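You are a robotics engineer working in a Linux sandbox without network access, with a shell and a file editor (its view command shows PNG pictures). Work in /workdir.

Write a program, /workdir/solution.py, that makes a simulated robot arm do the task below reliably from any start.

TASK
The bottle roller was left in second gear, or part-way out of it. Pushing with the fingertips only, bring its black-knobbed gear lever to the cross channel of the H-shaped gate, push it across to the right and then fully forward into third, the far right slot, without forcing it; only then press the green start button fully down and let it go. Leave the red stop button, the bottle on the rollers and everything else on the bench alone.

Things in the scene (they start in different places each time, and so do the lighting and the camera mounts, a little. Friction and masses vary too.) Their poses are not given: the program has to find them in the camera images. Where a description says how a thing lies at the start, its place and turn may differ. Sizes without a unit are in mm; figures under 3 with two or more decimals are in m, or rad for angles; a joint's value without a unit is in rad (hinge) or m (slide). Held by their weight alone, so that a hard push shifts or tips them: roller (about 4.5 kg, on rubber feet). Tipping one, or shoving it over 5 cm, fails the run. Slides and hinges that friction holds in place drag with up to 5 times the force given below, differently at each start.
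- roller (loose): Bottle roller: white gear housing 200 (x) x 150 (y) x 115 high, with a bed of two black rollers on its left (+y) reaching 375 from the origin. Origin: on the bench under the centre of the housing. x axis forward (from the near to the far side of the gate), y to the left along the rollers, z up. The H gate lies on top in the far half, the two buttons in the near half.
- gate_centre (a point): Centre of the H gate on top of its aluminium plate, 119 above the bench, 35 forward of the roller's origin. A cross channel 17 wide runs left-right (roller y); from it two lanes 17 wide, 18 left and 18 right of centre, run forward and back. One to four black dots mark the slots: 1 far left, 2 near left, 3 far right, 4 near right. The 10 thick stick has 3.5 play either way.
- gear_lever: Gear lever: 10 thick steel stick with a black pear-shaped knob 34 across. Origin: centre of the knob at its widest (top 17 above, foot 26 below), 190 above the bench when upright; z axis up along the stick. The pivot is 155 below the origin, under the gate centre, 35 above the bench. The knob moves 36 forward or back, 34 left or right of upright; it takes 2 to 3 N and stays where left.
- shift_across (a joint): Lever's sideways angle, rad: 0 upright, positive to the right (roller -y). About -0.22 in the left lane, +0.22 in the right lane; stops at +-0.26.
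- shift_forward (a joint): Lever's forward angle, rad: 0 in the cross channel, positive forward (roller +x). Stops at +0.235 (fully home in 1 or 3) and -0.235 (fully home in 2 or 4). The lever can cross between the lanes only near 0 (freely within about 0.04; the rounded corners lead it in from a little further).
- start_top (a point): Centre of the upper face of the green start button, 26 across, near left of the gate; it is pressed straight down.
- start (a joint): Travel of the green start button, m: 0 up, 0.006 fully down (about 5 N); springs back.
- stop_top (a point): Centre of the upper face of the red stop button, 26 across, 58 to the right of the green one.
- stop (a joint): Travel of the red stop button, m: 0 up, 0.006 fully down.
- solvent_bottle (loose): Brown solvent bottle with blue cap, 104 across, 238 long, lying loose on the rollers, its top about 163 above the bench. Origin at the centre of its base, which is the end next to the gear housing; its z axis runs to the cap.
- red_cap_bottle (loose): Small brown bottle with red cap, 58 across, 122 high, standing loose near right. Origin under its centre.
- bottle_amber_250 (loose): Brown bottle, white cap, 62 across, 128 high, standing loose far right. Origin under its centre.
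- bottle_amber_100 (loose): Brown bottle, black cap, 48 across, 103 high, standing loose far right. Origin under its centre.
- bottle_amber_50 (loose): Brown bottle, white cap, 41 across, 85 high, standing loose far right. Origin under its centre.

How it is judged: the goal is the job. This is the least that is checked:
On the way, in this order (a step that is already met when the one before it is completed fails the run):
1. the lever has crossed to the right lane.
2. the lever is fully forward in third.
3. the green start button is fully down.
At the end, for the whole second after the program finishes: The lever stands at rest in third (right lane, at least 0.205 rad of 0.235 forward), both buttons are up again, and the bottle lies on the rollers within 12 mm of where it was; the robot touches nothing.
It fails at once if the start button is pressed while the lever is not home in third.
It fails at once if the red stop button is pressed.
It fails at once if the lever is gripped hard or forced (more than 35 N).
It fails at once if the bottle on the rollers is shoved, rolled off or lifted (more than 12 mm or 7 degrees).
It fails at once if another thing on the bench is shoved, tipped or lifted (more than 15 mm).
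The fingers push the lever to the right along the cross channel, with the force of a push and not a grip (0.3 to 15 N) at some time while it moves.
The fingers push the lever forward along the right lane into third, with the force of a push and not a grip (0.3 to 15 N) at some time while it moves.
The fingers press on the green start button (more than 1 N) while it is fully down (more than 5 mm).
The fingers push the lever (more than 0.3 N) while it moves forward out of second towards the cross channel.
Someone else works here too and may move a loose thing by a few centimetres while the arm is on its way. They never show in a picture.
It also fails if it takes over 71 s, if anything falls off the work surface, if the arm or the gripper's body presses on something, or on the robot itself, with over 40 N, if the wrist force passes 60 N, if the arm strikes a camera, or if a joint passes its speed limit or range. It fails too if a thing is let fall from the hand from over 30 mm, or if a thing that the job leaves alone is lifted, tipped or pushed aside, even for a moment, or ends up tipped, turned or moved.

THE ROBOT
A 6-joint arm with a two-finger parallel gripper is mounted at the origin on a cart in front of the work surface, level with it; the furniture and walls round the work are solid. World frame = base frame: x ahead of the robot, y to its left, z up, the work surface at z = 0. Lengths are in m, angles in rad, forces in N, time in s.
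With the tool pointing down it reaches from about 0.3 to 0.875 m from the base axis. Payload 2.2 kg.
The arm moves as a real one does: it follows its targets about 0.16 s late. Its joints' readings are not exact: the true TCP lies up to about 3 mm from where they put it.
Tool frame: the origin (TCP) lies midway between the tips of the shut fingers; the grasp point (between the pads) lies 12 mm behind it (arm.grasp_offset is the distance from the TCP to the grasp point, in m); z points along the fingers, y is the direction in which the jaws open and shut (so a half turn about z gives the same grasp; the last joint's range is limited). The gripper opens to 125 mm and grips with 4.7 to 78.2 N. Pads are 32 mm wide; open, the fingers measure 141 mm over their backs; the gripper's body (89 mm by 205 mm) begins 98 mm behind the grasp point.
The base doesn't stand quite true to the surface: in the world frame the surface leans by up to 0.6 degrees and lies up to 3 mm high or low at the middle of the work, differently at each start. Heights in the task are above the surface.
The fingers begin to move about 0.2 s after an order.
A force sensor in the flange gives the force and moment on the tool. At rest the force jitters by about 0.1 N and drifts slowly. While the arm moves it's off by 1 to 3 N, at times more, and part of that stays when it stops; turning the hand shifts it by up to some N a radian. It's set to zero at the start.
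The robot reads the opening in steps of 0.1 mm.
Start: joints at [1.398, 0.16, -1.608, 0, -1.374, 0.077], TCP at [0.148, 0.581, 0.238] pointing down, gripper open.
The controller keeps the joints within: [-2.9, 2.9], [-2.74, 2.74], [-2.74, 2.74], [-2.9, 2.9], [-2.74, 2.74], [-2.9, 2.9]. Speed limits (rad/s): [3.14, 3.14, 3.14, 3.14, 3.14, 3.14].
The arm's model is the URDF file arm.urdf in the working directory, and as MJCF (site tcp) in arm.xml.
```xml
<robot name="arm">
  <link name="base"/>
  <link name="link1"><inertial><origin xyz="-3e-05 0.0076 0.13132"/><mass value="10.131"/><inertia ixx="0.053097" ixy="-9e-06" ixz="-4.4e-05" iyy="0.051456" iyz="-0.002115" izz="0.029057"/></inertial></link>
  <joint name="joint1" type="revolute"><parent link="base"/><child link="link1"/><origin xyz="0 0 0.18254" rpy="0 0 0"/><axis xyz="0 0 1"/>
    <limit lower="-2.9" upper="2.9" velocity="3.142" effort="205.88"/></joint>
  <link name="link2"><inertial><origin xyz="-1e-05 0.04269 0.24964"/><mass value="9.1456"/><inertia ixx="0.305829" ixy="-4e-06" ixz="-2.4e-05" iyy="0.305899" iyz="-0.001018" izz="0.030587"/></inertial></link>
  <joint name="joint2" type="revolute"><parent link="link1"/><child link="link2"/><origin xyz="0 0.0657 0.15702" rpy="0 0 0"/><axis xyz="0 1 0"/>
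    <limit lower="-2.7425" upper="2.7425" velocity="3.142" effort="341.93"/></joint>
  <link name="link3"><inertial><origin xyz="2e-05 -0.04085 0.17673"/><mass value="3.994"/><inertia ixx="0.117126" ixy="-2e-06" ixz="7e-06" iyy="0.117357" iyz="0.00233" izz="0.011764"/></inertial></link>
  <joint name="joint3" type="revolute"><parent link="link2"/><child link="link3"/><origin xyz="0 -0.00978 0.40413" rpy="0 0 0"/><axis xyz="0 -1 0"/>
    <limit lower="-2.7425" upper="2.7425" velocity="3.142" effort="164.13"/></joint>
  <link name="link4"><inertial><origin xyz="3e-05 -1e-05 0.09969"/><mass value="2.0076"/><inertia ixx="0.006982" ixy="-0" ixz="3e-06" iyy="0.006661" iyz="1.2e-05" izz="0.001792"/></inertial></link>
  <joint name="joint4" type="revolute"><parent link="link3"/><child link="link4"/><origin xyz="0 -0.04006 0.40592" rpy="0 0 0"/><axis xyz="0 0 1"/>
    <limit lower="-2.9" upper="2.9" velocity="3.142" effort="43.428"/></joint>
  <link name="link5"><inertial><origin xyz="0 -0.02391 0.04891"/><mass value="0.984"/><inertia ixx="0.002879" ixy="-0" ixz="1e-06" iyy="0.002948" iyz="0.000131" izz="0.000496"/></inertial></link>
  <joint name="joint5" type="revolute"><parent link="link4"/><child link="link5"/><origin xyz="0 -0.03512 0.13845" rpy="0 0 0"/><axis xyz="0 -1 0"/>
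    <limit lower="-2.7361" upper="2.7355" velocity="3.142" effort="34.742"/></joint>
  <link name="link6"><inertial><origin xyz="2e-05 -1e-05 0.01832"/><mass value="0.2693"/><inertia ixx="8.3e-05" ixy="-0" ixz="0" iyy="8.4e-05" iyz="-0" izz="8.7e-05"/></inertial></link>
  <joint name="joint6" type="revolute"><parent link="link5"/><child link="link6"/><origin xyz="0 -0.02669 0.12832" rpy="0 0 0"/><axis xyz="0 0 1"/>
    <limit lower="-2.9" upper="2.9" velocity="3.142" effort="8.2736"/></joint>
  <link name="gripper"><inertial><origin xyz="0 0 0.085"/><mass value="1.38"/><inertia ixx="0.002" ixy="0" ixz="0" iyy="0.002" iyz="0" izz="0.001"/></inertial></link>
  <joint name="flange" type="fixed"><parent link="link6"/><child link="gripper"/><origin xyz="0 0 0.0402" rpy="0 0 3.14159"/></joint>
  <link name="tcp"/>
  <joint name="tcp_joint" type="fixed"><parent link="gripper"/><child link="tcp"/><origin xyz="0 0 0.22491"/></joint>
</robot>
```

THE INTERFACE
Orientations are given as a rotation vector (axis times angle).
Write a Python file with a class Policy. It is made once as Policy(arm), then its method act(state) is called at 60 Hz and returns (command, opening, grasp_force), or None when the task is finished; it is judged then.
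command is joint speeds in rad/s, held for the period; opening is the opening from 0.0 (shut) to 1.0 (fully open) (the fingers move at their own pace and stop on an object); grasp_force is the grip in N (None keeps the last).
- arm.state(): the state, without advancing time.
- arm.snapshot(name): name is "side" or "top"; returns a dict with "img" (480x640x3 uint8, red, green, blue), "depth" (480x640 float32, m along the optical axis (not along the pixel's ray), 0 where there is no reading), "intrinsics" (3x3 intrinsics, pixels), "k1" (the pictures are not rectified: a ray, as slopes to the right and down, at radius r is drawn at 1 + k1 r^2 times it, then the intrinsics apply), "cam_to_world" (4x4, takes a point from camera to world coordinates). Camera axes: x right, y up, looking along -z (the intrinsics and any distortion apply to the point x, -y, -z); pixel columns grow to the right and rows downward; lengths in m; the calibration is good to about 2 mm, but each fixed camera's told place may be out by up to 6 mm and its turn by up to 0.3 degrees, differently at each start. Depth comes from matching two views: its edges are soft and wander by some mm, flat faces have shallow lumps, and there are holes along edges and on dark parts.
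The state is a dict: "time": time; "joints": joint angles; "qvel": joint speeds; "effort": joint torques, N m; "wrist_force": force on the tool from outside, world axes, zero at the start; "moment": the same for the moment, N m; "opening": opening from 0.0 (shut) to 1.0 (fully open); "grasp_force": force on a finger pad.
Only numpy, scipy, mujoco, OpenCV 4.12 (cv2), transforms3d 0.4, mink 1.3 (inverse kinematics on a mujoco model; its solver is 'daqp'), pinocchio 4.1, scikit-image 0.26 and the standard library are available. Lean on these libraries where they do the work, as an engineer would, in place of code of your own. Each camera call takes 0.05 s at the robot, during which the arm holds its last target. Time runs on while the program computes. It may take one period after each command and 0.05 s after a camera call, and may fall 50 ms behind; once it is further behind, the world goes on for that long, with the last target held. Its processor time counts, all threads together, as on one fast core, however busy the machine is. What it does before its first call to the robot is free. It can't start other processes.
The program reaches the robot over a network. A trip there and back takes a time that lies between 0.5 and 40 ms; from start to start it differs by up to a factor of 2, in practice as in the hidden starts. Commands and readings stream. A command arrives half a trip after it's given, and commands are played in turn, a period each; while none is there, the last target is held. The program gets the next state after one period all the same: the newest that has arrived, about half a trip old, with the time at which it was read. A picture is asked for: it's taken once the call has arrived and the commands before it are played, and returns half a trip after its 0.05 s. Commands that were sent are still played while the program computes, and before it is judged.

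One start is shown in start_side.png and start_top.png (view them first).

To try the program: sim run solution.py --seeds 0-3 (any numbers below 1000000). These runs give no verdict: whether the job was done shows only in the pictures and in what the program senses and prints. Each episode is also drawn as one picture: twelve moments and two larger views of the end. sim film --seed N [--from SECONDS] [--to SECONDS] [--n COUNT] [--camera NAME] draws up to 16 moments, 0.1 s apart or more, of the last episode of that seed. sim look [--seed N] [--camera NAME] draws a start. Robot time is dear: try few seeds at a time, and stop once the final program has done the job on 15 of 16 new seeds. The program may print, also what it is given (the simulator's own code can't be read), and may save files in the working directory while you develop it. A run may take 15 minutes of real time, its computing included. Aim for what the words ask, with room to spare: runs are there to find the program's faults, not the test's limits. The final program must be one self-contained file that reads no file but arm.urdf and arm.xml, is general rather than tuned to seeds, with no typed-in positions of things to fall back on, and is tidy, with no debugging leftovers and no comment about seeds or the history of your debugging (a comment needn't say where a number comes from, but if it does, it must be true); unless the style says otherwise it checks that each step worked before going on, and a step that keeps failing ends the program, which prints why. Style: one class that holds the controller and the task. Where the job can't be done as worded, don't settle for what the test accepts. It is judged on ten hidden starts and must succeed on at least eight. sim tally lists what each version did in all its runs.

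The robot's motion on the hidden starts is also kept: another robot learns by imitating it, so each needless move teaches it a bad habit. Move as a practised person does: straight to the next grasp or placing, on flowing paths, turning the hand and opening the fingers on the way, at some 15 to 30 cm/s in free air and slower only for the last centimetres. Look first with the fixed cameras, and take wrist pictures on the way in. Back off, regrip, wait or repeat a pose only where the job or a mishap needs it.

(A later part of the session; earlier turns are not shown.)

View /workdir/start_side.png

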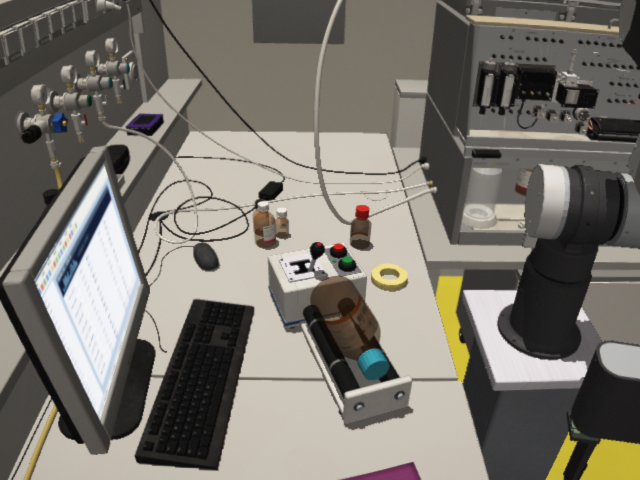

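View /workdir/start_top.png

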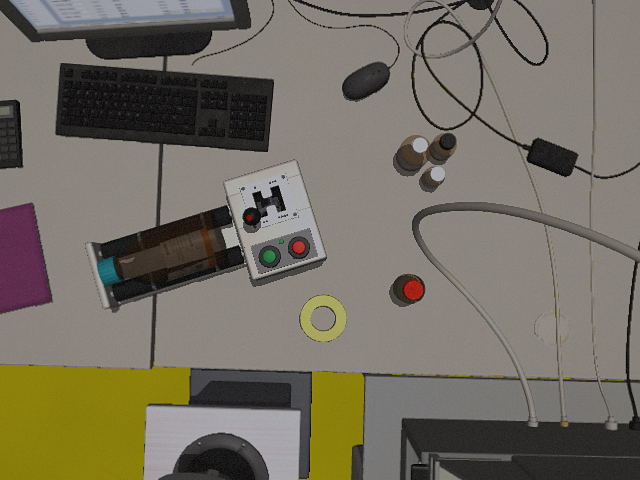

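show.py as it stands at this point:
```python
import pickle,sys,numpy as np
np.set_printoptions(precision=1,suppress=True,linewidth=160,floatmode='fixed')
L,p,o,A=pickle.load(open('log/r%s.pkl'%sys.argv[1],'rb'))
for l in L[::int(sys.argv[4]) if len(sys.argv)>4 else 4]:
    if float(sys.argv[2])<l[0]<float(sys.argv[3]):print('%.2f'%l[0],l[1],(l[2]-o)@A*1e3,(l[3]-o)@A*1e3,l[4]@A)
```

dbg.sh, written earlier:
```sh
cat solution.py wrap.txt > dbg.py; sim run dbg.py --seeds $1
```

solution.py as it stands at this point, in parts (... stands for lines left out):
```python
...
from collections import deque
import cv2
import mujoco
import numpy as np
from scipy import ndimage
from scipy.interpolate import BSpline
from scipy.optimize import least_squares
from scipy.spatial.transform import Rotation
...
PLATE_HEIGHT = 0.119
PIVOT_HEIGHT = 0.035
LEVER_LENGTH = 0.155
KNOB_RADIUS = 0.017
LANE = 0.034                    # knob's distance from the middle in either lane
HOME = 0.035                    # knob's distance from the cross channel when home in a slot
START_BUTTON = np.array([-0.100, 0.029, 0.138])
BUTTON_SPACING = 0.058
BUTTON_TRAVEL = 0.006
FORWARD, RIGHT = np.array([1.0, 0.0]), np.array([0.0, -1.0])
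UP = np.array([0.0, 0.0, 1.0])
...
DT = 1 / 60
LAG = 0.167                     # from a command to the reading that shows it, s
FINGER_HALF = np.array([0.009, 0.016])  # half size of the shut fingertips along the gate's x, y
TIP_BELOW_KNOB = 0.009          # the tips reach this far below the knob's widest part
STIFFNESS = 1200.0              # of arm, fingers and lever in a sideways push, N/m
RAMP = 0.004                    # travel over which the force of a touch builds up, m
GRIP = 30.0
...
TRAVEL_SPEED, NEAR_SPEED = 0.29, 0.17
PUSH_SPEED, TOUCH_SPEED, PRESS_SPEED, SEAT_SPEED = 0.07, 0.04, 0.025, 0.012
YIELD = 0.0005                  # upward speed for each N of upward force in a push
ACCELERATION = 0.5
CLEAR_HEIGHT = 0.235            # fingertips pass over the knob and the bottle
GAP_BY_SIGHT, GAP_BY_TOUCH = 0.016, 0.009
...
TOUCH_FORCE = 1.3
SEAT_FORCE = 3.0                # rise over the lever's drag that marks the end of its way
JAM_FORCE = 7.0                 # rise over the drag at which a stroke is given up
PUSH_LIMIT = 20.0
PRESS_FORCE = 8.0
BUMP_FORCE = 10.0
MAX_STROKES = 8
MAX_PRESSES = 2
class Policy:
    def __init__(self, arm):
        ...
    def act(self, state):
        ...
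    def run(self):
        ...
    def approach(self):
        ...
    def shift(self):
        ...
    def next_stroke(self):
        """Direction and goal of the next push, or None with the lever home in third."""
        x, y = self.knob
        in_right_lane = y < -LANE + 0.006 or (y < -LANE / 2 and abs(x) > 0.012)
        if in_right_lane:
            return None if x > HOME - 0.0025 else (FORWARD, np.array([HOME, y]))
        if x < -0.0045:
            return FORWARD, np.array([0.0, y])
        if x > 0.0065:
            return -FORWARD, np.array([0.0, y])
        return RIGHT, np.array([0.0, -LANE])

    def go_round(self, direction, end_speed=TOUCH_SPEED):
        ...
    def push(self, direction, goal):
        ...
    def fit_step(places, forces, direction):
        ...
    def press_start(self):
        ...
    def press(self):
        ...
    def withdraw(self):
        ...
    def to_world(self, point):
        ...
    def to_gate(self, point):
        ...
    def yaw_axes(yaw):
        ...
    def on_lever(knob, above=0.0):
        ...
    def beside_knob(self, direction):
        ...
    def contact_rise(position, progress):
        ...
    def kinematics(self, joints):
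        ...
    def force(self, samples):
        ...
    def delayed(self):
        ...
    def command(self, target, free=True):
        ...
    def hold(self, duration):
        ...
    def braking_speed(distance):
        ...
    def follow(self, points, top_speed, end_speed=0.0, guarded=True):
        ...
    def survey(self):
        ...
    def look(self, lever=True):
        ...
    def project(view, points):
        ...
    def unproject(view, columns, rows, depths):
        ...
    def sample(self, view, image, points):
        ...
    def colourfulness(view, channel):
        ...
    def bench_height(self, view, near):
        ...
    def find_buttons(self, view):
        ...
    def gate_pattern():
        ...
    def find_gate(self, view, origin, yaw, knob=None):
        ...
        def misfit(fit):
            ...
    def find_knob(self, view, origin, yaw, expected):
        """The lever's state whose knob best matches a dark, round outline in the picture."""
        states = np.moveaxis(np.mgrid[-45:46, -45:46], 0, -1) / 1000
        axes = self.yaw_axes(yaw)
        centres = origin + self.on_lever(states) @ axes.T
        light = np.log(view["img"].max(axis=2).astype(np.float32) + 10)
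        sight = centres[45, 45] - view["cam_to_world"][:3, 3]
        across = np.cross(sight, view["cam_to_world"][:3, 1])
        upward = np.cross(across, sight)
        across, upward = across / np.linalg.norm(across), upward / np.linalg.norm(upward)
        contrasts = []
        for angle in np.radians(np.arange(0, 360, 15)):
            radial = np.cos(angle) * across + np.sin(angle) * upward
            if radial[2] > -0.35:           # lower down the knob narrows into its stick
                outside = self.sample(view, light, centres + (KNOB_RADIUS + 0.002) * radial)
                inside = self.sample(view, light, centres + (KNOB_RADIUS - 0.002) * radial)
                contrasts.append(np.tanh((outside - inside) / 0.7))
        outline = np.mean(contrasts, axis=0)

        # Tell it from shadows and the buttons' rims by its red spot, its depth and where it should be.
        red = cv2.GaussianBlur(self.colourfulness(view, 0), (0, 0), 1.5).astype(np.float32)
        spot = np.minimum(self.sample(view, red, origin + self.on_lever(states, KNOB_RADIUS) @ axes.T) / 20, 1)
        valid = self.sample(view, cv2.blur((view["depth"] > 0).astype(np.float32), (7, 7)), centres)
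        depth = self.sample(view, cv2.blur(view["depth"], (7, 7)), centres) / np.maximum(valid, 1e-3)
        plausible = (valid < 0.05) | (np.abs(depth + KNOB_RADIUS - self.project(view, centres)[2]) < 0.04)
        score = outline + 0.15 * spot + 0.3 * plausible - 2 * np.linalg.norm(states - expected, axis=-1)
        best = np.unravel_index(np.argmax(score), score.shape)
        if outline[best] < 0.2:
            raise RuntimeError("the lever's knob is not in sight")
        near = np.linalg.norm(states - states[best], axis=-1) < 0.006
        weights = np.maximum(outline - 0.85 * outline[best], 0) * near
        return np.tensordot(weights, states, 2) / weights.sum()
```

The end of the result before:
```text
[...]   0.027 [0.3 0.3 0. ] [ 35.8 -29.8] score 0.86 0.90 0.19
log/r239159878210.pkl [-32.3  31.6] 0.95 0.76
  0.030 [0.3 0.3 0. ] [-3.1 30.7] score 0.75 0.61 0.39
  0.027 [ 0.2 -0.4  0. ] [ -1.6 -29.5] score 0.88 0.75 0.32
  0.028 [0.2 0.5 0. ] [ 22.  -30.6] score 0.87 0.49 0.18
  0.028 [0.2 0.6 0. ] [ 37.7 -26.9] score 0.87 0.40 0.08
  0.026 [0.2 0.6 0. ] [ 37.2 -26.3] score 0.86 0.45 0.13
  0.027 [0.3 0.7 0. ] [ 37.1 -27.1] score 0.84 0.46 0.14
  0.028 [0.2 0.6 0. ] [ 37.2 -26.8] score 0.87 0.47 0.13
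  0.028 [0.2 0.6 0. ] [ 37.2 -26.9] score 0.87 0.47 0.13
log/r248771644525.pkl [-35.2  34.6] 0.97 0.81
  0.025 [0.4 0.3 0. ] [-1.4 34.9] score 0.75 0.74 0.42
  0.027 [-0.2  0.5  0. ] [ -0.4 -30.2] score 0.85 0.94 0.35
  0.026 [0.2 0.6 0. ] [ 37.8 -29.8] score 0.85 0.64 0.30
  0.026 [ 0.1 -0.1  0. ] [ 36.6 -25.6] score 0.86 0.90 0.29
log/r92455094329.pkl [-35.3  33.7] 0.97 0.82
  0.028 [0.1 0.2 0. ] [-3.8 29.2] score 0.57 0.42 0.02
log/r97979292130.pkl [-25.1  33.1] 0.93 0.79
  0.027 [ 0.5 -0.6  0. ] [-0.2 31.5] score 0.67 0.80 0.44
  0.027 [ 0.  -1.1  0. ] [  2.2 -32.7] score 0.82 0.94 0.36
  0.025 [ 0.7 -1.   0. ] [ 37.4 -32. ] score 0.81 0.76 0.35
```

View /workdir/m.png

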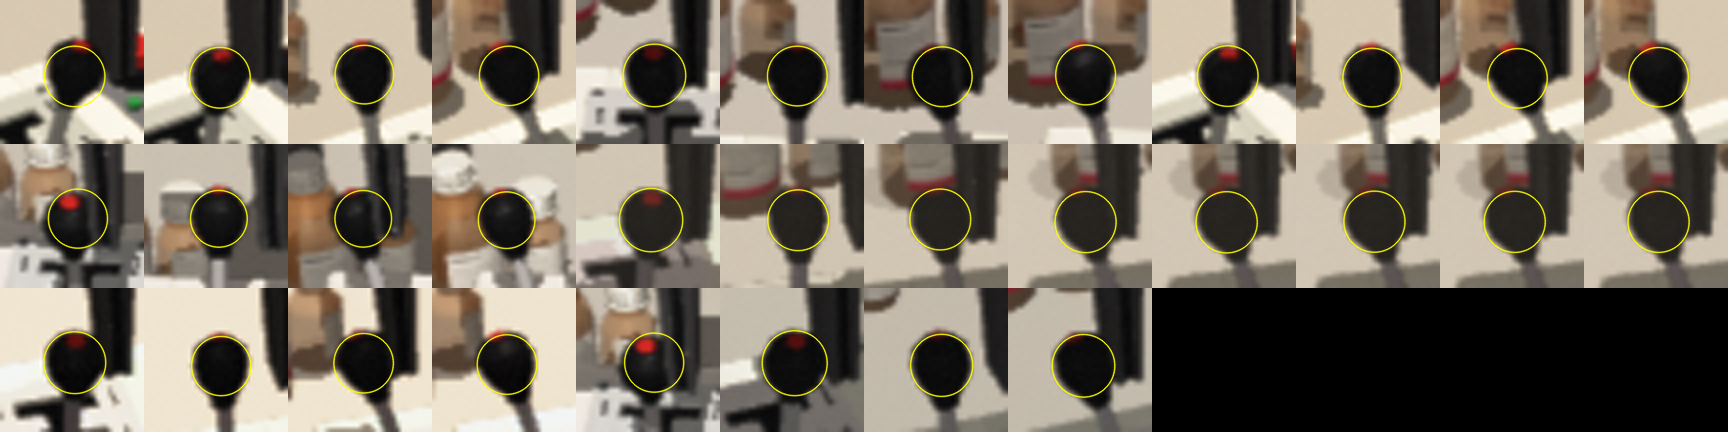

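```bash
cd /workdir; python3 - <<'E'
s=open('solution.py').read()
def rep(a,b):
    global s
    assert s.count(a)==1,a
    s=s.replace(a,b)
rep('''        light = np.log(view["img"].max(axis=2).astype(np.float32) + 10)
''','''        light = view["img"][..., 1].astype(np.float32)     # in green, the red spot is dark as well
        backdrop = cv2.blur(cv2.dilate(light, np.ones((5, 5), np.uint8)), (3, 3)) + 25
''')
rep("contrasts.append(np.tanh((outside - inside) / 0.7))","contrasts.append((outside - inside) / self.sample(view, backdrop, centres + KNOB_RADIUS * radial))")
rep("outline + 0.15 * spot + 0.3 * plausible - 2 *","outline + 0.1 * spot + 0.2 * plausible - 1.5 *")
open('solution.py','w').write(s)
E
OMP_NUM_THREADS=1 python3 t4.py
```

View /workdir/m.png

```text
[-24.8  32.8] 0.59 0.59 [-24.9  31.5] 0.54 0.46
[-29.2  33. ] 0.56 0.41 [-28.6  32.9] 0.45 0.34
[-34.1  31.8] 0.58 0.52 [-33.6  32.3] 0.59 0.50
[-32.4  31.4] 0.62 0.56 [-32.9  30.1] 0.49 0.41
[-35.1  33.6] 0.66 0.65 [-34.7  32.4] 0.56 0.47
[-30.4  32.4] 0.46 0.43 [-30.   32.1] 0.57 0.49
[-35.2  34.8] 0.62 0.59 [-35.3  34. ] 0.57 0.46
[-29.4  35.2] 0.64 0.65 [-28.9  35.2] 0.51 0.43
[-23.4  31.6] 0.57 0.51 [-23.2  30.9] 0.55 0.46
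[-21.8  33.8] 0.45 0.44 [-21.8  32. ] 0.39 0.34
[-33.9  31.6] 0.62 0.56 [-34.9  28.9] 0.43 0.36
[-20.8  35.9] 0.62 0.61 [-20.6  35.1] 0.53 0.46
log/r100627064394.pkl [-29.2  33. ] 0.56 0.41
  0.023 [-0.2  0.6  0. ] [-17.8  32.6] score 0.83 0.39 0.30
  0.022 [-0.3  0.4  0. ] [ 1.  32.9] score 0.70 0.40 0.24
  0.031 [-0.5  1.2  0. ] [ -0.4 -33.4] score 0.74 0.59 0.28
  0.024 [0.3 1.6 0. ] [ 36.3 -31.3] score 0.83 0.31 0.17
log/r231154161564.pkl [-34.1  31.8] 0.58 0.52
  0.022 [0.3 0.6 0. ] [-1.7 32.5] score 0.64 0.36 0.28
  0.022 [0.5 2.1 0. ] [ -1.  -37.4] score 0.80 0.51 0.29
  0.021 [0.2 1.5 0. ] [ 35.1 -37.5] score 0.80 0.25 0.16
  0.022 [0.3 0.6 0. ] [ 36. -35.] score 0.80 0.39 0.18
log/r231646182546.pkl [-29.2  33. ] 0.56 0.41
  0.023 [-0.4  0.5  0. ] [-1.4 33.1] score 0.70 0.39 0.32
  0.028 [-0.1  1.   0. ] [ -2.5 -31.9] score 0.67 0.57 0.26
  0.025 [0.3 1.6 0. ] [ 37.1 -29.8] score 0.83 0.30 0.16
  0.021 [ 0.3 -0.   0. ] [ 36.8 -28.9] score 0.85 0.48 0.27
log/r233871680538.pkl [-35.1  33.6] 0.66 0.65
  0.022 [0.2 0.1 0. ] [-5.4 31.6] score 0.58 0.25 0.12
  0.021 [0.6 0.4 0. ] [ -3.  -34.6] score 0.85 0.49 0.25
  0.022 [0.4 0.3 0. ] [ 33.9 -35.5] score 0.87 0.26 0.07
  0.022 [0.3 0.4 0. ] [ 36.8 -35.3] score 0.86 0.50 0.18
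log/r239159878210.pkl [-32.4  31.4] 0.62 0.56
  0.026 [0.3 0.3 0. ] [-3.  30.9] score 0.75 0.38 0.32
  0.025 [ 0.2 -0.4  0. ] [ -2.1 -31.5] score 0.88 0.38 0.22
Traceback (most recent call last):
  File "/workdir/t4.py", line 22, in <module>
    k=seq[min(i,2)];t=time.process_time();o,y=p.find_gate(v,*p.seen,k);y=p.seen[1];kk=p.find_knob(v,o,y,k);t=time.process_time()-t
                                                                                      ~~~~~~~~~~~^^^^^^^^^
  File "<string>", line 562, in find_knob
RuntimeError: the lever's knob is not in sight
```

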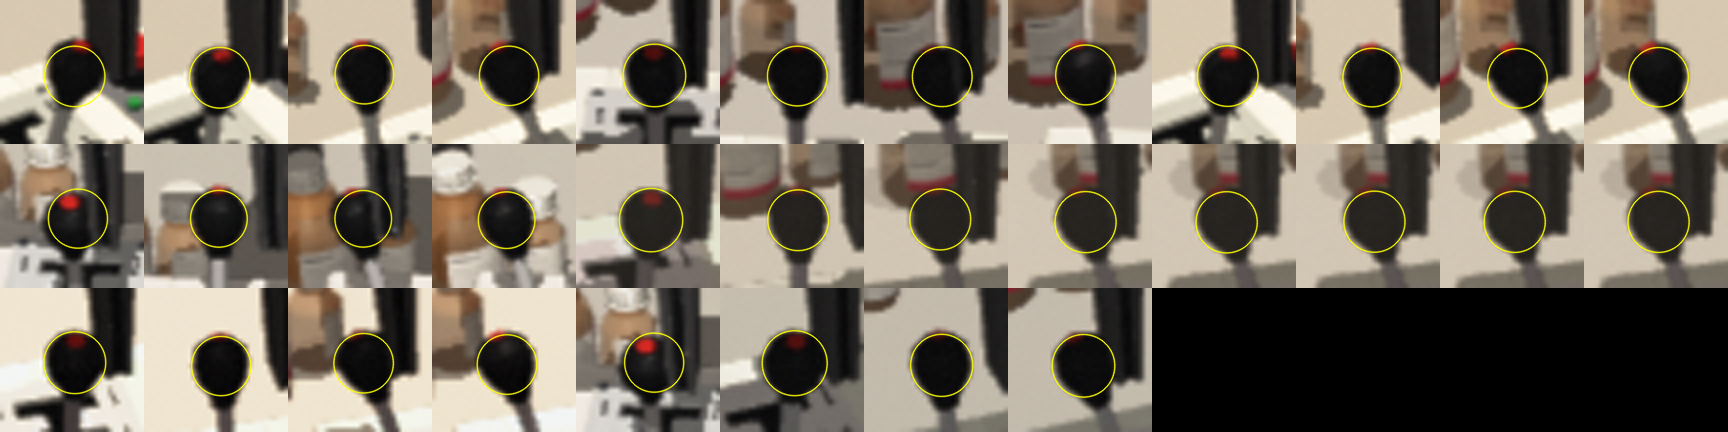

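```bash
cd /workdir; sed -i 's/if outline\[best\] < 0.2:/if outline[best] < 0.08:/; s/x > HOME - 0.0025 /x > HOME - 0.003 /' solution.py; sed -i 's/outline\[best\] < 0.2:/outline[best] < 0.08:/g' t4.py; OMP_NUM_THREADS=1 python3 t4.py | tail -22;  sh dbg.sh 4-9
```

```text
  0.023 [0.4 0.3 0. ] [ 33.9 -35.5] score 0.87 0.26 0.07
  0.022 [0.3 0.4 0. ] [ 36.8 -35.3] score 0.86 0.50 0.18
log/r239159878210.pkl [-32.4  31.4] 0.62 0.56
  0.025 [0.3 0.3 0. ] [-3.  30.9] score 0.75 0.38 0.32
  0.026 [ 0.2 -0.4  0. ] [ -2.1 -31.5] score 0.88 0.38 0.22
  0.023 [0.2 0.5 0. ] [ 20.3 -41.5] score 0.87 0.19 0.01
  0.020 [0.2 0.6 0. ] [ 37.2 -30.8] score 0.87 0.22 0.11
  0.021 [0.2 0.6 0. ] [ 37.  -30.7] score 0.86 0.23 0.11
  0.023 [0.2 0.7 0. ] [ 37.  -30.8] score 0.84 0.24 0.11
  0.023 [0.2 0.6 0. ] [ 36.8 -30.8] score 0.87 0.24 0.11
  0.024 [0.2 0.6 0. ] [ 36.9 -30.8] score 0.86 0.24 0.11
log/r248771644525.pkl [-35.2  34.8] 0.62 0.59
  0.022 [0.4 0.3 0. ] [-1.9 34.7] score 0.75 0.43 0.33
  0.024 [-0.2  0.5  0. ] [ -0.9 -32.7] score 0.85 0.61 0.31
  0.024 [0.2 0.6 0. ] [ 37.1 -32.2] score 0.85 0.28 0.15
  0.024 [ 0.1 -0.1  0. ] [ 36.2 -29.4] score 0.86 0.52 0.28
log/r92455094329.pkl [-35.1  33.6] 0.66 0.65
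  0.026 [0.1 0.3 0. ] [-3.3 31.1] score 0.57 0.24 0.09
log/r97979292130.pkl [-24.8  32.8] 0.59 0.59
  0.029 [ 0.5 -0.5  0. ] [-0.  31.8] score 0.67 0.42 0.36
  0.026 [ 0. -1.  0.] [  1.5 -35.7] score 0.82 0.61 0.39
  0.024 [ 0.7 -1.   0. ] [ 36.7 -33.4] score 0.81 0.43 0.32
seed 4: ran (14.51 s)
  peaks (forces smoothed over 0.04 s; joint_speed as a share of its limit): {'wrist_N': 14.19, 'joint_speed': 0.31}
  printed:
    2.62 look d [0. 0. 0.] yaw 14.5 knob [-32.4  31.4] [-32.4  31.4]
    3.42 look d [0. 0. 0.] yaw 14.5 knob [-32.4  31.4] [-32.4  31.4]
    4.91 push [1. 0.] corr [4.5 0.  0. ] Fmid [-8.7 -0.6  3.2] Fend [-6.8  3.1  3.8] drag 6.8
    4.91 look d [0. 0. 0.] yaw 14.5 knob [ 0.  31.4] [-0.9 30.7]
    7.42 push [ 0. -1.] corr [0.  2.7 0. ] Fmid [-1.   7.3  2.5] Fend [0.  5.7 0.6] drag 5.2
    8.33 look d [0. 0. 0.] yaw 14.5 knob [  0. -34.] [  0.1 -32.4]
    10.20 push [1. 0.] corr [0.5 0.  0. ] Fmid [-4.8 -2.1  2.7] Fend [-8.9 -2.1  1.3] drag 5.5
    10.20 look d [0. 0. 0.] yaw 14.5 knob [ 35.  -32.4] [ 37.2 -32.2]
    12.39 press depth 6.6 [-101.3   28.7  134.3]
    13.16 look d [0. 0. 0.] yaw 14.5 knob [ 37.2 -32.2] [ 37.  -29.2]
    Done: the lever is in third and the start button has been pressed.
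    log 361269113060 origin [572.8 -21.5  -0.8]
seed 5: ran (14.77 s)
  peaks (forces smoothed over 0.04 s; joint_speed as a share of its limit): {'wrist_N': 14.49, 'joint_speed': 0.31}
  printed:
    2.74 look d [0. 0. 0.] yaw 10.8 knob [-35.2  34.8] [-35.2  34.8]
    3.56 look d [0. 0. 0.] yaw 10.8 knob [-35.2  34.8] [-35.2  34.8]
    5.06 push [1. 0.] corr [ 2.5 -0.   0. ] Fmid [-8.4  2.2  5. ] Fend [-5.8  4.1  2.9] drag 7.5
    5.06 look d [0. 0. 0.] yaw 10.8 knob [ 0.  34.8] [ 0.2 35.2]
    7.58 push [ 0. -1.] corr [-0.   2.7  0. ] Fmid [0.6 4.6 0.7] Fend [ 0.9  2.5 -1.7] drag 2.4
    8.48 look d [0. 0. 0.] yaw 10.8 knob [  0. -34.] [  1.  -33.1]
    10.37 push [1. 0.] corr [ 0.1 -0.   0. ] Fmid [-5.9 -1.4  2.7] Fend [-10.3  -1.9   1.6] drag 6.5
    10.37 look d [0. 0. 0.] yaw 10.8 knob [ 35.  -33.1] [ 37. -33.]
    12.63 press depth 6.1 [-101.5   28.9  131.8]
    13.42 look d [0. 0. 0.] yaw 10.8 knob [ 37. -33.] [ 36.2 -30. ]
    Done: the lever is in third and the start button has been pressed.
    log 360837173271 origin [547.4 -84.6  -1. ]
seed 6: ran (14.95 s)
  peaks (forces smoothed over 0.04 s; joint_speed as a share of its limit): {'wrist_N': 14.74, 'joint_speed': 0.24}
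  printed:
    2.97 look d [0. 0. 0.] yaw -5.5 knob [-30.4  32.4] [-30.4  32.4]
    3.77 look d [0. 0. 0.] yaw -5.5 knob [-30.4  32.4] [-30.4  32.4]
    5.21 push [1. 0.] corr [3.5 0.  0. ] Fmid [-7.9  1.5  3.3] Fend [-6.6  3.9  3.4] drag 6.8
    5.21 look d [0. 0. 0.] yaw -5.5 knob [ 0.  32.4] [-0.6 32. ]
    7.79 push [ 0. -1.] corr [-0.   0.7  0. ] Fmid [-1.   6.5  2.7] Fend [ 0.1  5.  -0.3] drag 5.3
    8.71 look d [0. 0. 0.] yaw -5.5 knob [  0. -34.] [ -0.  -34.2]
    10.54 push [1. 0.] corr [ 0.6 -0.   0. ] Fmid [-6.  -1.7  2.5] Fend [-9.6 -1.3  1.4] drag 6.1
    10.54 look d [0. 0. 0.] yaw -5.5 knob [ 35.  -34.2] [ 34.9 -33.8]
    12.81 press depth 6.0 [-101.5   28.9  132. ]
    13.59 look d [0. 0. 0.] yaw -5.5 knob [ 34.9 -33.8] [ 37.1 -34. ]
    Done: the lever is in third and the start button has been pressed.
    log 360153252002 origin [ 571.3 -151.2    1.4]
seed 7: ran (14.45 s)
  peaks (forces smoothed over 0.04 s; joint_speed as a share of its limit): {'wrist_N': 14.31, 'joint_speed': 0.29}
  printed:
    2.86 look d [0. 0. 0.] yaw 5.1 knob [-23.4  31.6] [-23.4  31.6]
    3.66 look d [0. 0. 0.] yaw 5.1 knob [-23.4  31.6] [-23.4  31.6]
    4.92 push [1. 0.] corr [ 1. -0.  0.] Fmid [-5.1 -0.8  3.7] Fend [-5.1  1.2  4.8] drag 5.7
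    4.92 look d [0. 0. 0.] yaw 5.1 knob [ 0.  31.6] [-0.6 30.4]
    7.39 push [ 0. -1.] corr [-0.   4.2  0. ] Fmid [-0.5  6.4  2.7] Fend [-0.5  6.7  0.5] drag 6.2
    8.31 look d [0. 0. 0.] yaw 5.1 knob [  0. -34.] [  0.1 -36.2]
    10.03 push [1. 0.] corr [ 0.5 -0.   0. ] Fmid [-4.8 -2.7  2.2] Fend [-7.8 -2.6  1. ] drag 4.5
    10.03 look d [0. 0. 0.] yaw 5.1 knob [ 35.  -36.2] [ 36.  -35.2]
    12.32 press depth 5.9 [-101.8   28.6  131. ]
    13.10 look d [0. 0. 0.] yaw 5.1 knob [ 36.  -35.2] [ 36.3 -33.9]
    Done: the lever is in third and the start button has been pressed.
    log 362095693431 origin [ 547.  -119.2    1.5]
seed 8: ran (14.2 s)
  peaks (forces smoothed over 0.04 s; joint_speed as a share of its limit): {'wrist_N': 14.62, 'joint_speed': 0.23}
  printed:
    2.61 look d [0. 0. 0.] yaw -5.4 knob [-29.4  35.2] [-29.4  35.2]
    3.41 look d [0. 0. 0.] yaw -5.4 knob [-29.4  35.2] [-29.4  35.2]
    4.72 push [1. 0.] corr [ 1.5 -0.   0. ] Fmid [-4.3  0.9  0.8] Fend [-2.2  2.6  1.4] drag 3.0
    4.72 look d [0. 0. 0.] yaw -5.4 knob [ 0.  35.2] [-0.6 34.7]
    7.17 push [ 0. -1.] corr [-0.   5.2  0. ] Fmid [0.3 4.  4. ] Fend [ 1.2  3.1 -1.1] drag 3.6
    8.07 look d [0. 0. 0.] yaw -5.4 knob [  0. -34.] [ -1.5 -39.3]
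    9.73 push [1. 0.] corr [0.6 0.  0. ] Fmid [-1.8  0.9  0.6] Fend [-4.4  1.2 -0.8] drag 1.3
    9.73 look d [0. 0. 0.] yaw -5.4 knob [ 35.  -39.3] [ 36.9 -38.3]
    12.05 press depth 5.7 [-102.    29.2  129.1]
    12.85 look d [0. 0. 0.] yaw -5.4 knob [ 36.9 -38.3] [ 36.3 -37.4]
    Done: the lever is in third and the start button has been pressed.
    log 381020601687 origin [537.  -40.5   1.4]
seed 9: ran (14.18 s)
  peaks (forces smoothed over 0.04 s; joint_speed as a share of its limit): {'wrist_N': 14.71, 'joint_speed': 0.26}
  printed:
    2.60 look d [0. 0. 0.] yaw 3.8 knob [-20.8  35.9] [-20.8  35.9]
    3.41 look d [0. 0. 0.] yaw 3.8 knob [-20.8  35.9] [-20.8  35.9]
    4.47 push [1. 0.] corr [-5.  0.  0.] Fmid [-5.2  1.8  5. ] Fend [-3.6  4.1  1.9] drag 3.8
    4.47 look d [0. 0. 0.] yaw 3.8 knob [ 0.  35.9] [-0.9 35.5]
    7.12 push [ 0. -1.] corr [ 0.  -1.3  0. ] Fmid [-1.8  7.7  4.5] Fend [ 0.2  4.9 -3. ] drag 5.4
    8.04 look d [0. 0. 0.] yaw 3.8 knob [  0. -34.] [ -0.3 -32.3]
    9.81 push [1. 0.] corr [ 0.9 -0.   0. ] Fmid [-3.9 -1.7 -0.3] Fend [-6.7 -1.5 -1.5] drag 3.2
    9.81 look d [0. 0. 0.] yaw 3.8 knob [ 35.  -32.3] [ 36.6 -29.4]
    12.04 press depth 5.5 [-102.6   28.   130.6]
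    12.82 look d [0. 0. 0.] yaw 3.8 knob [ 36.6 -29.4] [ 36.4 -28. ]
    Done: the lever is in third and the start button has been pressed.
    log 380623521033 origin [580.8  -9.3  -1.3]
seed 4 drawn, picture: /workdir/pics/film_29_4.png
seed 5 drawn, picture: /workdir/pics/film_29_5.png
seed 6 drawn, picture: /workdir/pics/film_29_6.png
seed 7 drawn, picture: /workdir/pics/film_29_7.png
seed 8 drawn, picture: /workdir/pics/film_29_8.png
seed 9 drawn, picture: /workdir/pics/film_29_9.png
6 run
```

View /workdir/pics/film_29_8.png

```bash
cd /workdir; python3 show.py 381020601687 3.3 13 4; sim tally; sim film --seed 8 --from 11.4 --to 12.5 --n 8 --camera side
```

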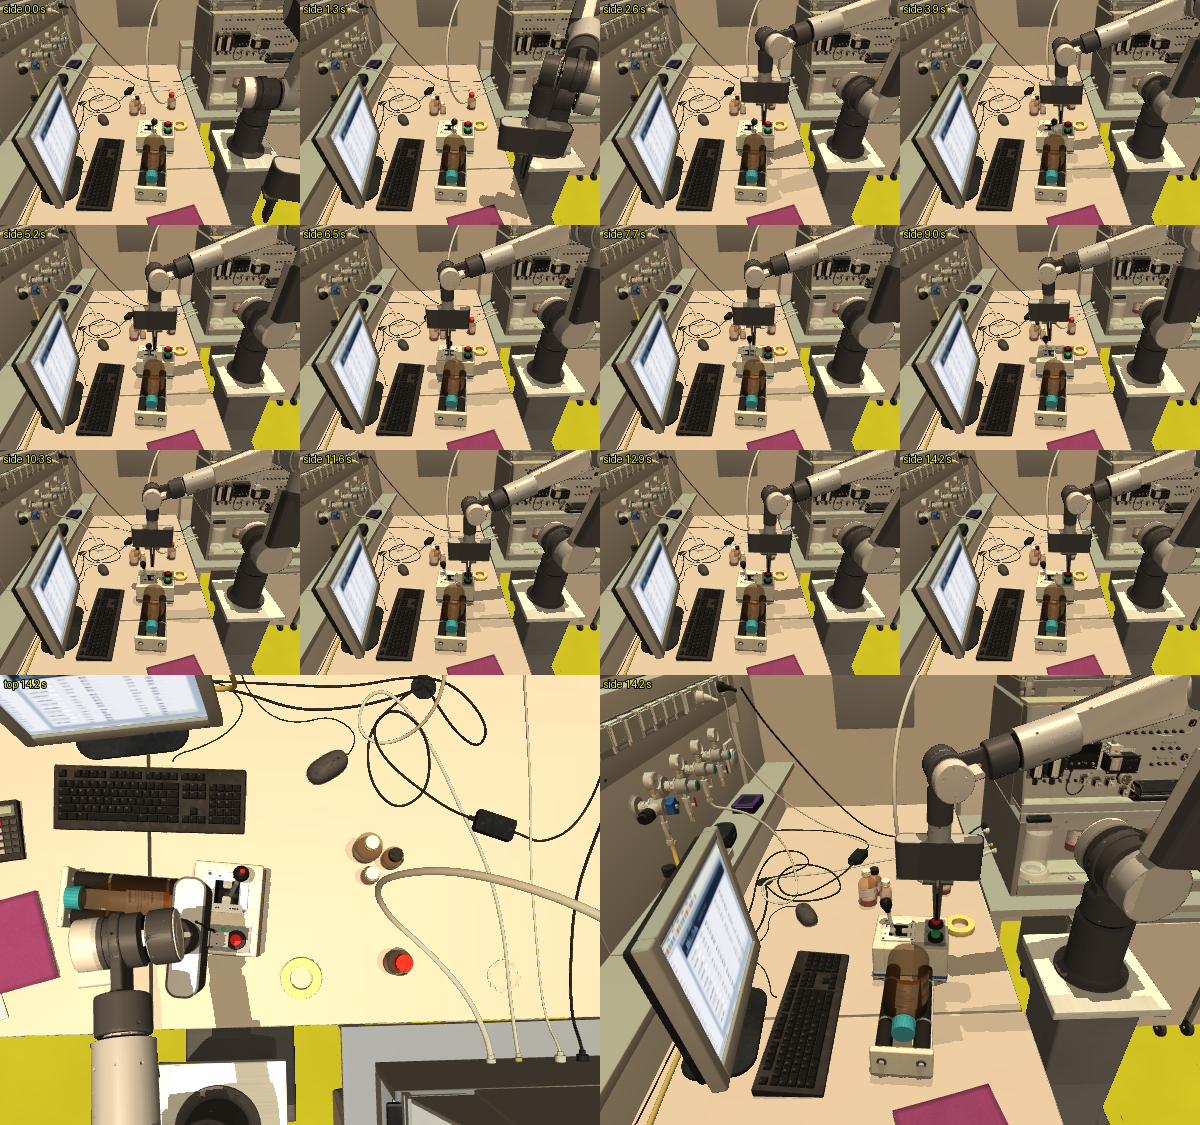

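```text
3.36 app [-74.1  34.6 184.7] [-73.5  30.1 174.3] [ 1.7 -0.2 -1.7]
3.48 push [-74.1  31.5 176.5] [-72.9  30.0 174.0] [ 0.2 -0.4 -0.5]
3.54 push [-73.8  30.9 175.0] [-70.4  30.0 174.0] [ 0.7  0.1 -0.9]
3.61 push [-72.7  30.8 174.7] [-67.8  30.0 174.0] [0.9 0.0 0.9]
3.67 push [-71.9  30.7 173.6] [-65.1  30.0 174.0] [ 0.8  0.5 -0.1]
3.74 push [-69.6  30.5 173.3] [-62.4  30.0 174.0] [ 1.0 -0.3  0.2]
3.81 push [-66.4  30.6 173.6] [-59.8  30.0 174.0] [ 1.2 -0.2 -0.4]
3.88 push [-63.5  30.5 173.8] [-57.1  30.0 174.0] [ 1.5 -1.0 -0.5]
3.94 push [-60.8  30.5 173.8] [-54.4  30.0 174.7] [ 1.3  0.0 -0.5]
4.01 push [-58.2  30.4 173.9] [-51.8  30.0 176.2] [ 0.1 -0.0  0.0]
4.08 push [-55.4  30.4 174.3] [-49.0  30.0 176.7] [-0.7  0.1 -0.1]
4.14 push [-52.8  30.5 175.0] [-46.2  30.0 177.3] [-1.5  0.1 -1.3]
4.21 push [-51.0  30.5 175.3] [-41.8  30.0 176.9] [-3.7  0.7  0.4]
4.28 push [-47.6  30.7 176.2] [-37.1  30.0 177.8] [-2.4  1.4  0.1]
4.34 push [-43.4  30.9 177.1] [-32.5  30.0 178.8] [-2.8  2.5  1.8]
4.41 push [-38.6  30.9 177.9] [-28.5  30.0 179.4] [-2.6  1.8  3.0]
4.47 push [-34.1  30.9 178.5] [-25.7  30.0 180.0] [-3.1  1.1  2.2]
4.54 push [-29.9  30.9 179.0] [-24.2  30.0 180.3] [-2.0  2.5  1.8]
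4.61 push [-26.8  30.8 179.4] [-24.2  30.0 180.3] [-1.9  1.9  2.2]
4.67 push [-25.1  30.8 179.6] [-24.2  30.0 180.3] [-1.3  2.6  1.6]
4.80 go [-24.5  30.8 179.7] [-24.5  30.2 180.2] [-1.8  2.5 -0.1]
4.87 go [-24.5  30.7 179.8] [-26.6  31.6 179.7] [-1.8  2.4  0.1]
4.93 go [-24.5  30.5 179.8] [-29.9  34.8 178.7] [-1.6  2.4 -0.1]
5.00 go [-25.1  30.3 180.0] [-33.2  40.5 177.8] [-0.4 -0.0 -0.9]
5.07 go [-26.9  32.1 180.0] [-35.1  48.3 177.2] [ 0.9 -1.4 -0.1]
5.13 go [-30.0  37.3 179.3] [-35.2  58.3 177.1] [ 0.2 -1.2 -0.4]
5.20 go [-32.7  44.4 178.5] [-33.4  67.0 177.1] [ 0.2 -1.4  0.1]
5.27 go [-33.6  53.8 178.0] [-30.1  73.2 177.1] [ 0.2  0.8 -0.7]
5.33 go [-33.8  63.0 177.4] [-25.4  77.3 177.1] [-1.7  0.3 -0.6]
5.40 go [-31.7  70.1 176.8] [-19.2  79.8 177.1] [-0.5 -0.7 -1.0]
5.47 go [-27.4  75.3 176.7] [-11.3  81.2 177.1] [ 0.4  0.6 -0.9]
5.53 go [-21.5  78.6 176.8] [ -5.0  80.9 177.1] [-0.6 -0.6 -1.2]
5.60 go [-14.3  80.4 176.7] [ -1.5  78.9 177.1] [ 1.1 -0.8  0.6]
5.67 push [ -8.1  81.5 176.4] [ -1.2  76.5 177.1] [ 0.2 -0.1 -1.3]
5.73 push [ -4.0  80.3 176.2] [ -1.2  73.8 177.1] [ 0.9  0.4 -0.7]
5.80 push [ -2.4  78.0 176.1] [ -0.9  71.2 179.0] [ 1.3  1.6 -0.4]
5.87 push [ -1.9  75.4 176.4] [ -1.2  68.5 177.1] [0.7 0.2 0.1]
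5.93 push [ -1.7  72.6 176.8] [ -1.2  65.8 177.1] [1.0 0.0 0.4]
6.00 push [ -1.1  69.9 177.4] [ -1.2  63.2 177.1] [ 1.4  0.1 -0.1]
6.07 push [ -0.6  67.4 178.0] [ -1.2  60.5 177.1] [ 0.2 -1.0 -0.3]
6.13 push [ -0.7  66.8 178.1] [ -0.9  57.8 179.3] [0.8 5.2 1.6]
6.20 push [ -0.3  64.2 179.0] [ -0.8  55.0 179.9] [0.7 5.2 2.4]
6.27 push [ -0.5  61.4 179.8] [ -0.6  50.7 181.0] [-0.1  5.1  2.5]
6.33 push [ -0.4  58.2 180.6] [ -0.6  46.0 182.0] [1.1 7.1 3.6]
6.40 push [ -0.4  53.9 181.6] [ -0.6  41.3 183.0] [0.9 4.9 3.6]
6.47 push [ -0.5  49.1 182.3] [ -0.6  36.7 184.0] [0.1 5.1 4.5]
6.53 push [ -0.6  44.1 183.1] [ -0.6  32.0 185.0] [0.1 3.8 3.2]
6.60 push [ -0.7  39.1 183.9] [ -0.6  27.3 185.7] [1.3 4.4 3.4]
6.67 push [ -0.8  34.2 184.5] [ -0.6  22.7 186.2] [1.5 4.1 3.0]
6.73 push [ -0.9  29.4 185.1] [ -0.6  18.0 186.5] [1.8 3.8 1.8]
6.80 push [ -1.0  24.7 185.5] [ -0.6  13.3 186.7] [1.2 4.0 1.0]
6.87 push [ -1.1  20.0 185.8] [ -0.6   8.7 186.7] [1.8 3.2 0.4]
6.93 push [ -1.2  15.4 185.9] [ -0.6   4.0 186.6] [ 2.0  4.3 -0.1]
7.00 push [ -1.3  10.8 185.9] [ -0.6   0.3 186.3] [ 2.2  4.4 -0.8]
7.07 push [ -1.3   6.3 185.8] [ -0.6  -2.4 186.0] [ 2.8  3.8 -2.8]
7.13 push [ -1.4   2.4 185.6] [ -0.6  -3.9 185.8] [ 2.3  3.7 -1.7]
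7.20 go [ -1.5  -0.7 185.4] [ -0.8  -3.4 185.3] [ 1.7  3.3 -2.5]
7.27 go [ -1.6  -2.5 185.3] [ -2.1  -1.1 183.7] [ 2.8  2.8 -3.6]
7.33 go [ -1.9  -2.9 185.1] [ -4.9   2.4 181.1] [ 2.9  3.0 -1.6]
7.40 go [ -2.0  -2.8 184.8] [ -9.6   5.5 178.7] [2.4 0.9 1.3]
7.47 go [ -5.1  -1.2 182.6] [-15.3   6.9 177.5] [1.2 0.2 1.7]
7.53 go [-10.2   2.0 179.3] [-22.2   6.6 177.2] [1.6 0.4 1.0]
7.60 go [-15.5   4.2 177.6] [-27.8   4.4 177.2] [1.7 0.5 0.2]
7.67 go [-21.3   5.3 177.3] [-32.0   0.4 177.2] [ 0.6  0.8 -0.2]
7.73 go [-26.5   4.5 177.7] [-35.0  -5.7 177.2] [0.9 0.4 0.5]
7.80 go [-30.3   2.7 178.0] [-36.8 -14.5 177.2] [1.2 2.0 1.1]
7.87 go [-33.3  -2.5 178.0] [-37.5 -23.0 177.2] [0.9 2.2 0.4]
7.93 go [-35.4 -10.1 177.8] [-37.3 -29.2 177.2] [ 0.6 -0.1 -0.3]
8.00 go [-36.5 -18.5 177.5] [-36.2 -32.9 177.2] [0.5 0.4 0.6]
8.07 push [-36.8 -25.6 177.2] [-35.2 -34.0 177.2] [ 0.7  0.1 -0.6]
8.18 push [-36.9 -32.5 176.4] [-32.6 -34.0 177.2] [ 0.0 -1.2 -0.2]
8.25 push [-36.6 -33.2 175.9] [-30.0 -34.0 177.2] [ 0.0 -0.0 -0.9]
8.32 push [-34.3 -33.3 176.3] [-27.3 -34.0 177.2] [0.4 0.4 0.5]
8.38 push [-31.5 -33.1 176.6] [-24.6 -34.0 177.2] [ 0.4  0.2 -0.5]
8.45 push [-28.6 -33.0 176.6] [-22.0 -34.0 177.5] [ 0.1  0.5 -0.0]
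8.52 push [-26.0 -33.0 176.6] [-19.3 -34.0 177.7] [ 0.1  0.2 -0.3]
8.58 push [-24.2 -33.1 176.6] [-16.6 -34.0 177.9] [-3.1 -0.2  2.0]
8.65 push [-21.0 -33.1 176.9] [-13.1 -34.0 178.2] [-1.6  0.4  1.2]
8.72 push [-18.3 -33.1 177.1] [ -8.5 -34.0 178.4] [-1.6  0.1  0.8]
8.78 push [-14.7 -33.2 177.4] [ -3.8 -34.0 178.5] [-2.6  0.7  0.3]
8.85 push [-10.6 -33.2 177.6] [  0.9 -34.0 178.4] [-1.9  0.1 -0.9]
8.92 push [ -6.0 -33.2 177.6] [  5.1 -34.0 178.0] [-0.9  0.7 -0.5]
8.98 push [ -1.4 -33.3 177.5] [  8.1 -34.0 177.7] [-0.6  0.2 -0.5]
9.05 push [  2.9 -33.2 177.2] [  9.8 -34.0 177.5] [-1.1  0.3 -0.2]
9.12 push [  6.3 -33.2 176.9] [ 10.6 -34.0 177.4] [-0.6 -0.7  0.3]
9.18 push [  8.3 -33.2 176.8] [ 11.4 -34.0 177.4] [-1.5  0.2 -0.2]
9.25 push [  9.5 -33.1 176.7] [ 12.2 -34.0 177.4] [-2.4  0.8 -0.8]
9.32 push [ 10.4 -33.1 176.6] [ 13.0 -34.0 177.4] [-1.7  0.4 -0.9]
9.38 push [ 11.1 -33.1 176.6] [ 13.8 -34.0 177.3] [-1.7  0.5 -1.3]
9.45 push [ 11.9 -33.1 176.6] [ 14.6 -34.0 177.3] [-2.6  0.5 -2.2]
9.52 push [ 12.9 -33.1 176.6] [ 15.4 -34.0 177.2] [-2.8  0.9 -2.3]
9.58 push [ 13.7 -33.1 176.7] [ 16.2 -34.0 177.1] [-2.2  0.8 -2.2]
9.65 push [ 14.0 -33.1 176.6] [ 17.0 -34.0 177.1] [-3.3  0.6 -1.8]
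9.72 push [ 14.5 -33.1 176.5] [ 17.8 -34.0 177.0] [-4.1  0.4 -0.7]
9.83 go [ 15.4 -33.1 176.3] [ 16.4 -34.0 177.0] [-4.8  1.0 -0.3]
9.90 go [ 15.6 -33.1 176.3] [ 12.8 -33.7 177.0] [-5.0  0.7  0.2]
9.97 go [ 15.4 -33.1 176.4] [  7.0 -32.8 177.0] [-4.1  0.9 -1.3]
10.03 go [ 13.7 -33.2 176.6] [ -0.7 -30.7 177.1] [-1.6  0.9 -2.6]
10.10 go [ 11.4 -33.4 177.5] [-10.4 -27.1 177.1] [ 2.6 -0.6 -0.3]
10.17 go [  4.9 -31.9 178.5] [-20.6 -22.3 177.2] [ 1.5 -0.3  0.9]
10.23 go [ -4.8 -28.6 178.2] [-30.6 -16.9 177.3] [ 2.2 -0.6 -0.1]
10.30 go [-14.6 -24.3 178.4] [-40.4 -11.1 177.4] [1.6 0.8 0.8]
10.37 go [-24.1 -19.2 178.7] [-49.9  -5.0 177.5] [ 2.2 -0.0 -0.4]
10.43 go [-33.5 -13.6 179.0] [-59.3   1.3 177.5] [1.2 0.1 0.1]
10.50 go [-42.8  -7.5 179.1] [-68.6   7.7 176.8] [ 0.0  0.1 -1.0]
10.57 go [-52.3  -1.3 179.1] [-77.9  14.0 175.1] [-0.1  0.6  0.2]
10.63 go [-61.7   5.1 178.7] [-86.6  19.9 171.9] [1.3 0.2 1.2]
10.70 go [-71.0  11.4 177.4] [-93.0  24.2 167.5] [0.9 0.4 0.6]
10.77 go [-80.6  17.2 174.8] [-97.1  27.0 162.2] [ 0.4 -0.4 -0.8]
10.83 go [-88.0  22.0 170.9] [-99.3  28.5 156.3] [-0.2 -0.3  0.8]
10.90 go [-93.4  25.5 165.7] [-100.0   29.0  151.7] [ 0.1  0.1 -0.0]
10.97 press [-97.5  27.6 159.3] [-100.0   29.0  149.6] [-1.2  0.6 -0.1]
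11.03 press [-100.4   28.4  153.6] [-100.0   29.0  147.9] [ 0.2  0.3 -1.2]
11.10 press [-101.2   28.7  150.3] [-100.0   29.0  146.2] [ 1.0  0.2 -0.9]
11.17 press [-101.2   28.9  148.2] [-100.0   29.0  144.6] [ 1.1  0.5 -0.1]
11.23 press [-101.2   29.0  146.3] [-100.0   29.0  142.9] [0.6 0.2 0.5]
11.30 press [-101.4   29.0  144.4] [-100.0   29.0  141.2] [1.2 0.4 0.7]
11.37 press [-101.6   29.0  142.5] [-100.0   29.0  139.6] [ 1.3 -0.5 -0.1]
11.43 press [-101.7   29.1  140.8] [-100.0   29.0  137.9] [0.4 0.6 0.2]
11.50 press [-101.9   29.1  139.0] [-100.0   29.0  136.2] [ 1.4 -0.0 -0.0]
11.57 press [-102.0   29.2  137.3] [-100.0   29.0  134.6] [ 1.5 -0.2  0.7]
11.63 press [-102.0   29.2  135.6] [-100.0   29.0  132.9] [ 1.4  0.2 -0.1]
11.70 press [-102.0   29.2  134.1] [-100.0   29.0  131.7] [ 0.4 -0.4  2.6]
11.77 press [-102.0   29.2  132.7] [-100.0   29.0  130.9] [ 0.1 -0.0  3.6]
11.83 press [-102.0   29.2  131.4] [-100.0   29.0  130.1] [ 0.0 -0.5  3.9]
11.90 press [-102.0   29.2  130.4] [-100.0   29.0  129.3] [-0.4 -0.4  4.7]
11.97 press [-102.0   29.2  129.5] [-100.0   29.0  128.5] [ 0.2 -0.1  5.0]
12.03 press [-102.0   29.2  129.1] [-100.0   29.0  127.7] [-1.3  0.0  8.6]
12.10 go [-102.0   29.2  129.0] [-100.0   29.0  129.1] [-3.0  0.2 13.2]
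12.17 go [-102.0   29.2  128.9] [-100.0   29.0  132.7] [-3.3  0.1 14.8]
12.23 go [-102.0   29.2  128.9] [-100.0   29.0  138.5] [-2.8  0.3 13.7]
12.30 go [-102.1   29.2  129.4] [-100.0   29.0  146.6] [1.4 0.2 3.6]
12.37 go [-102.1   29.2  133.2] [-100.0   29.0  156.8] [3.0 0.4 1.5]
12.43 go [-104.1   28.8  139.9] [-100.0   29.0  166.8] [ 0.5 -0.5 -0.6]
12.50 go [-104.4   28.8  149.0] [-100.0   29.0  174.4] [ 1.0 -0.4 -1.1]
12.57 go [-102.3   29.2  160.1] [-100.0   29.0  179.7] [ 1.8 -0.0 -0.9]
12.63 go [-100.7   29.5  169.5] [-100.0   29.0  182.6] [0.4 0.6 0.6]
12.70 go [-100.2   29.6  176.2] [-100.0   29.0  183.0] [1.4 0.1 0.2]
12.77 go [-100.2   29.6  180.1] [-100.0   29.0  183.0] [1.0 0.6 0.7]
12.83 go [-100.6   29.6  181.5] [-100.0   29.0  183.0] [1.1 0.3 0.2]
version 1, grab.py: 12 runs, on seeds 0-11; peak wrist force 1 N, highest fall 0 mm, largest shift of a thing to be left alone 0 mm
version 2, probe.py: 3 runs, on seeds 0-2; peak wrist force 16 N, highest fall 0 mm, largest shift of a thing to be left alone 0 mm
version 3, dbg.py: 3 runs, on seeds 0-2; peak wrist force 26 N, highest fall 0 mm, largest shift of a thing to be left alone 12 mm
version 4, dbg.py: 5 runs, on seeds 1-5; peak wrist force 15 N, highest fall 0 mm, largest shift of a thing to be left alone 0 mm
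version 5, dbg.py: 6 runs, on seeds 4-9; peak wrist force 15 N, highest fall 0 mm, largest shift of a thing to be left alone 0 mm
The program as it stands hasn't run.
picture: /workdir/pics/part_0_8.png
```

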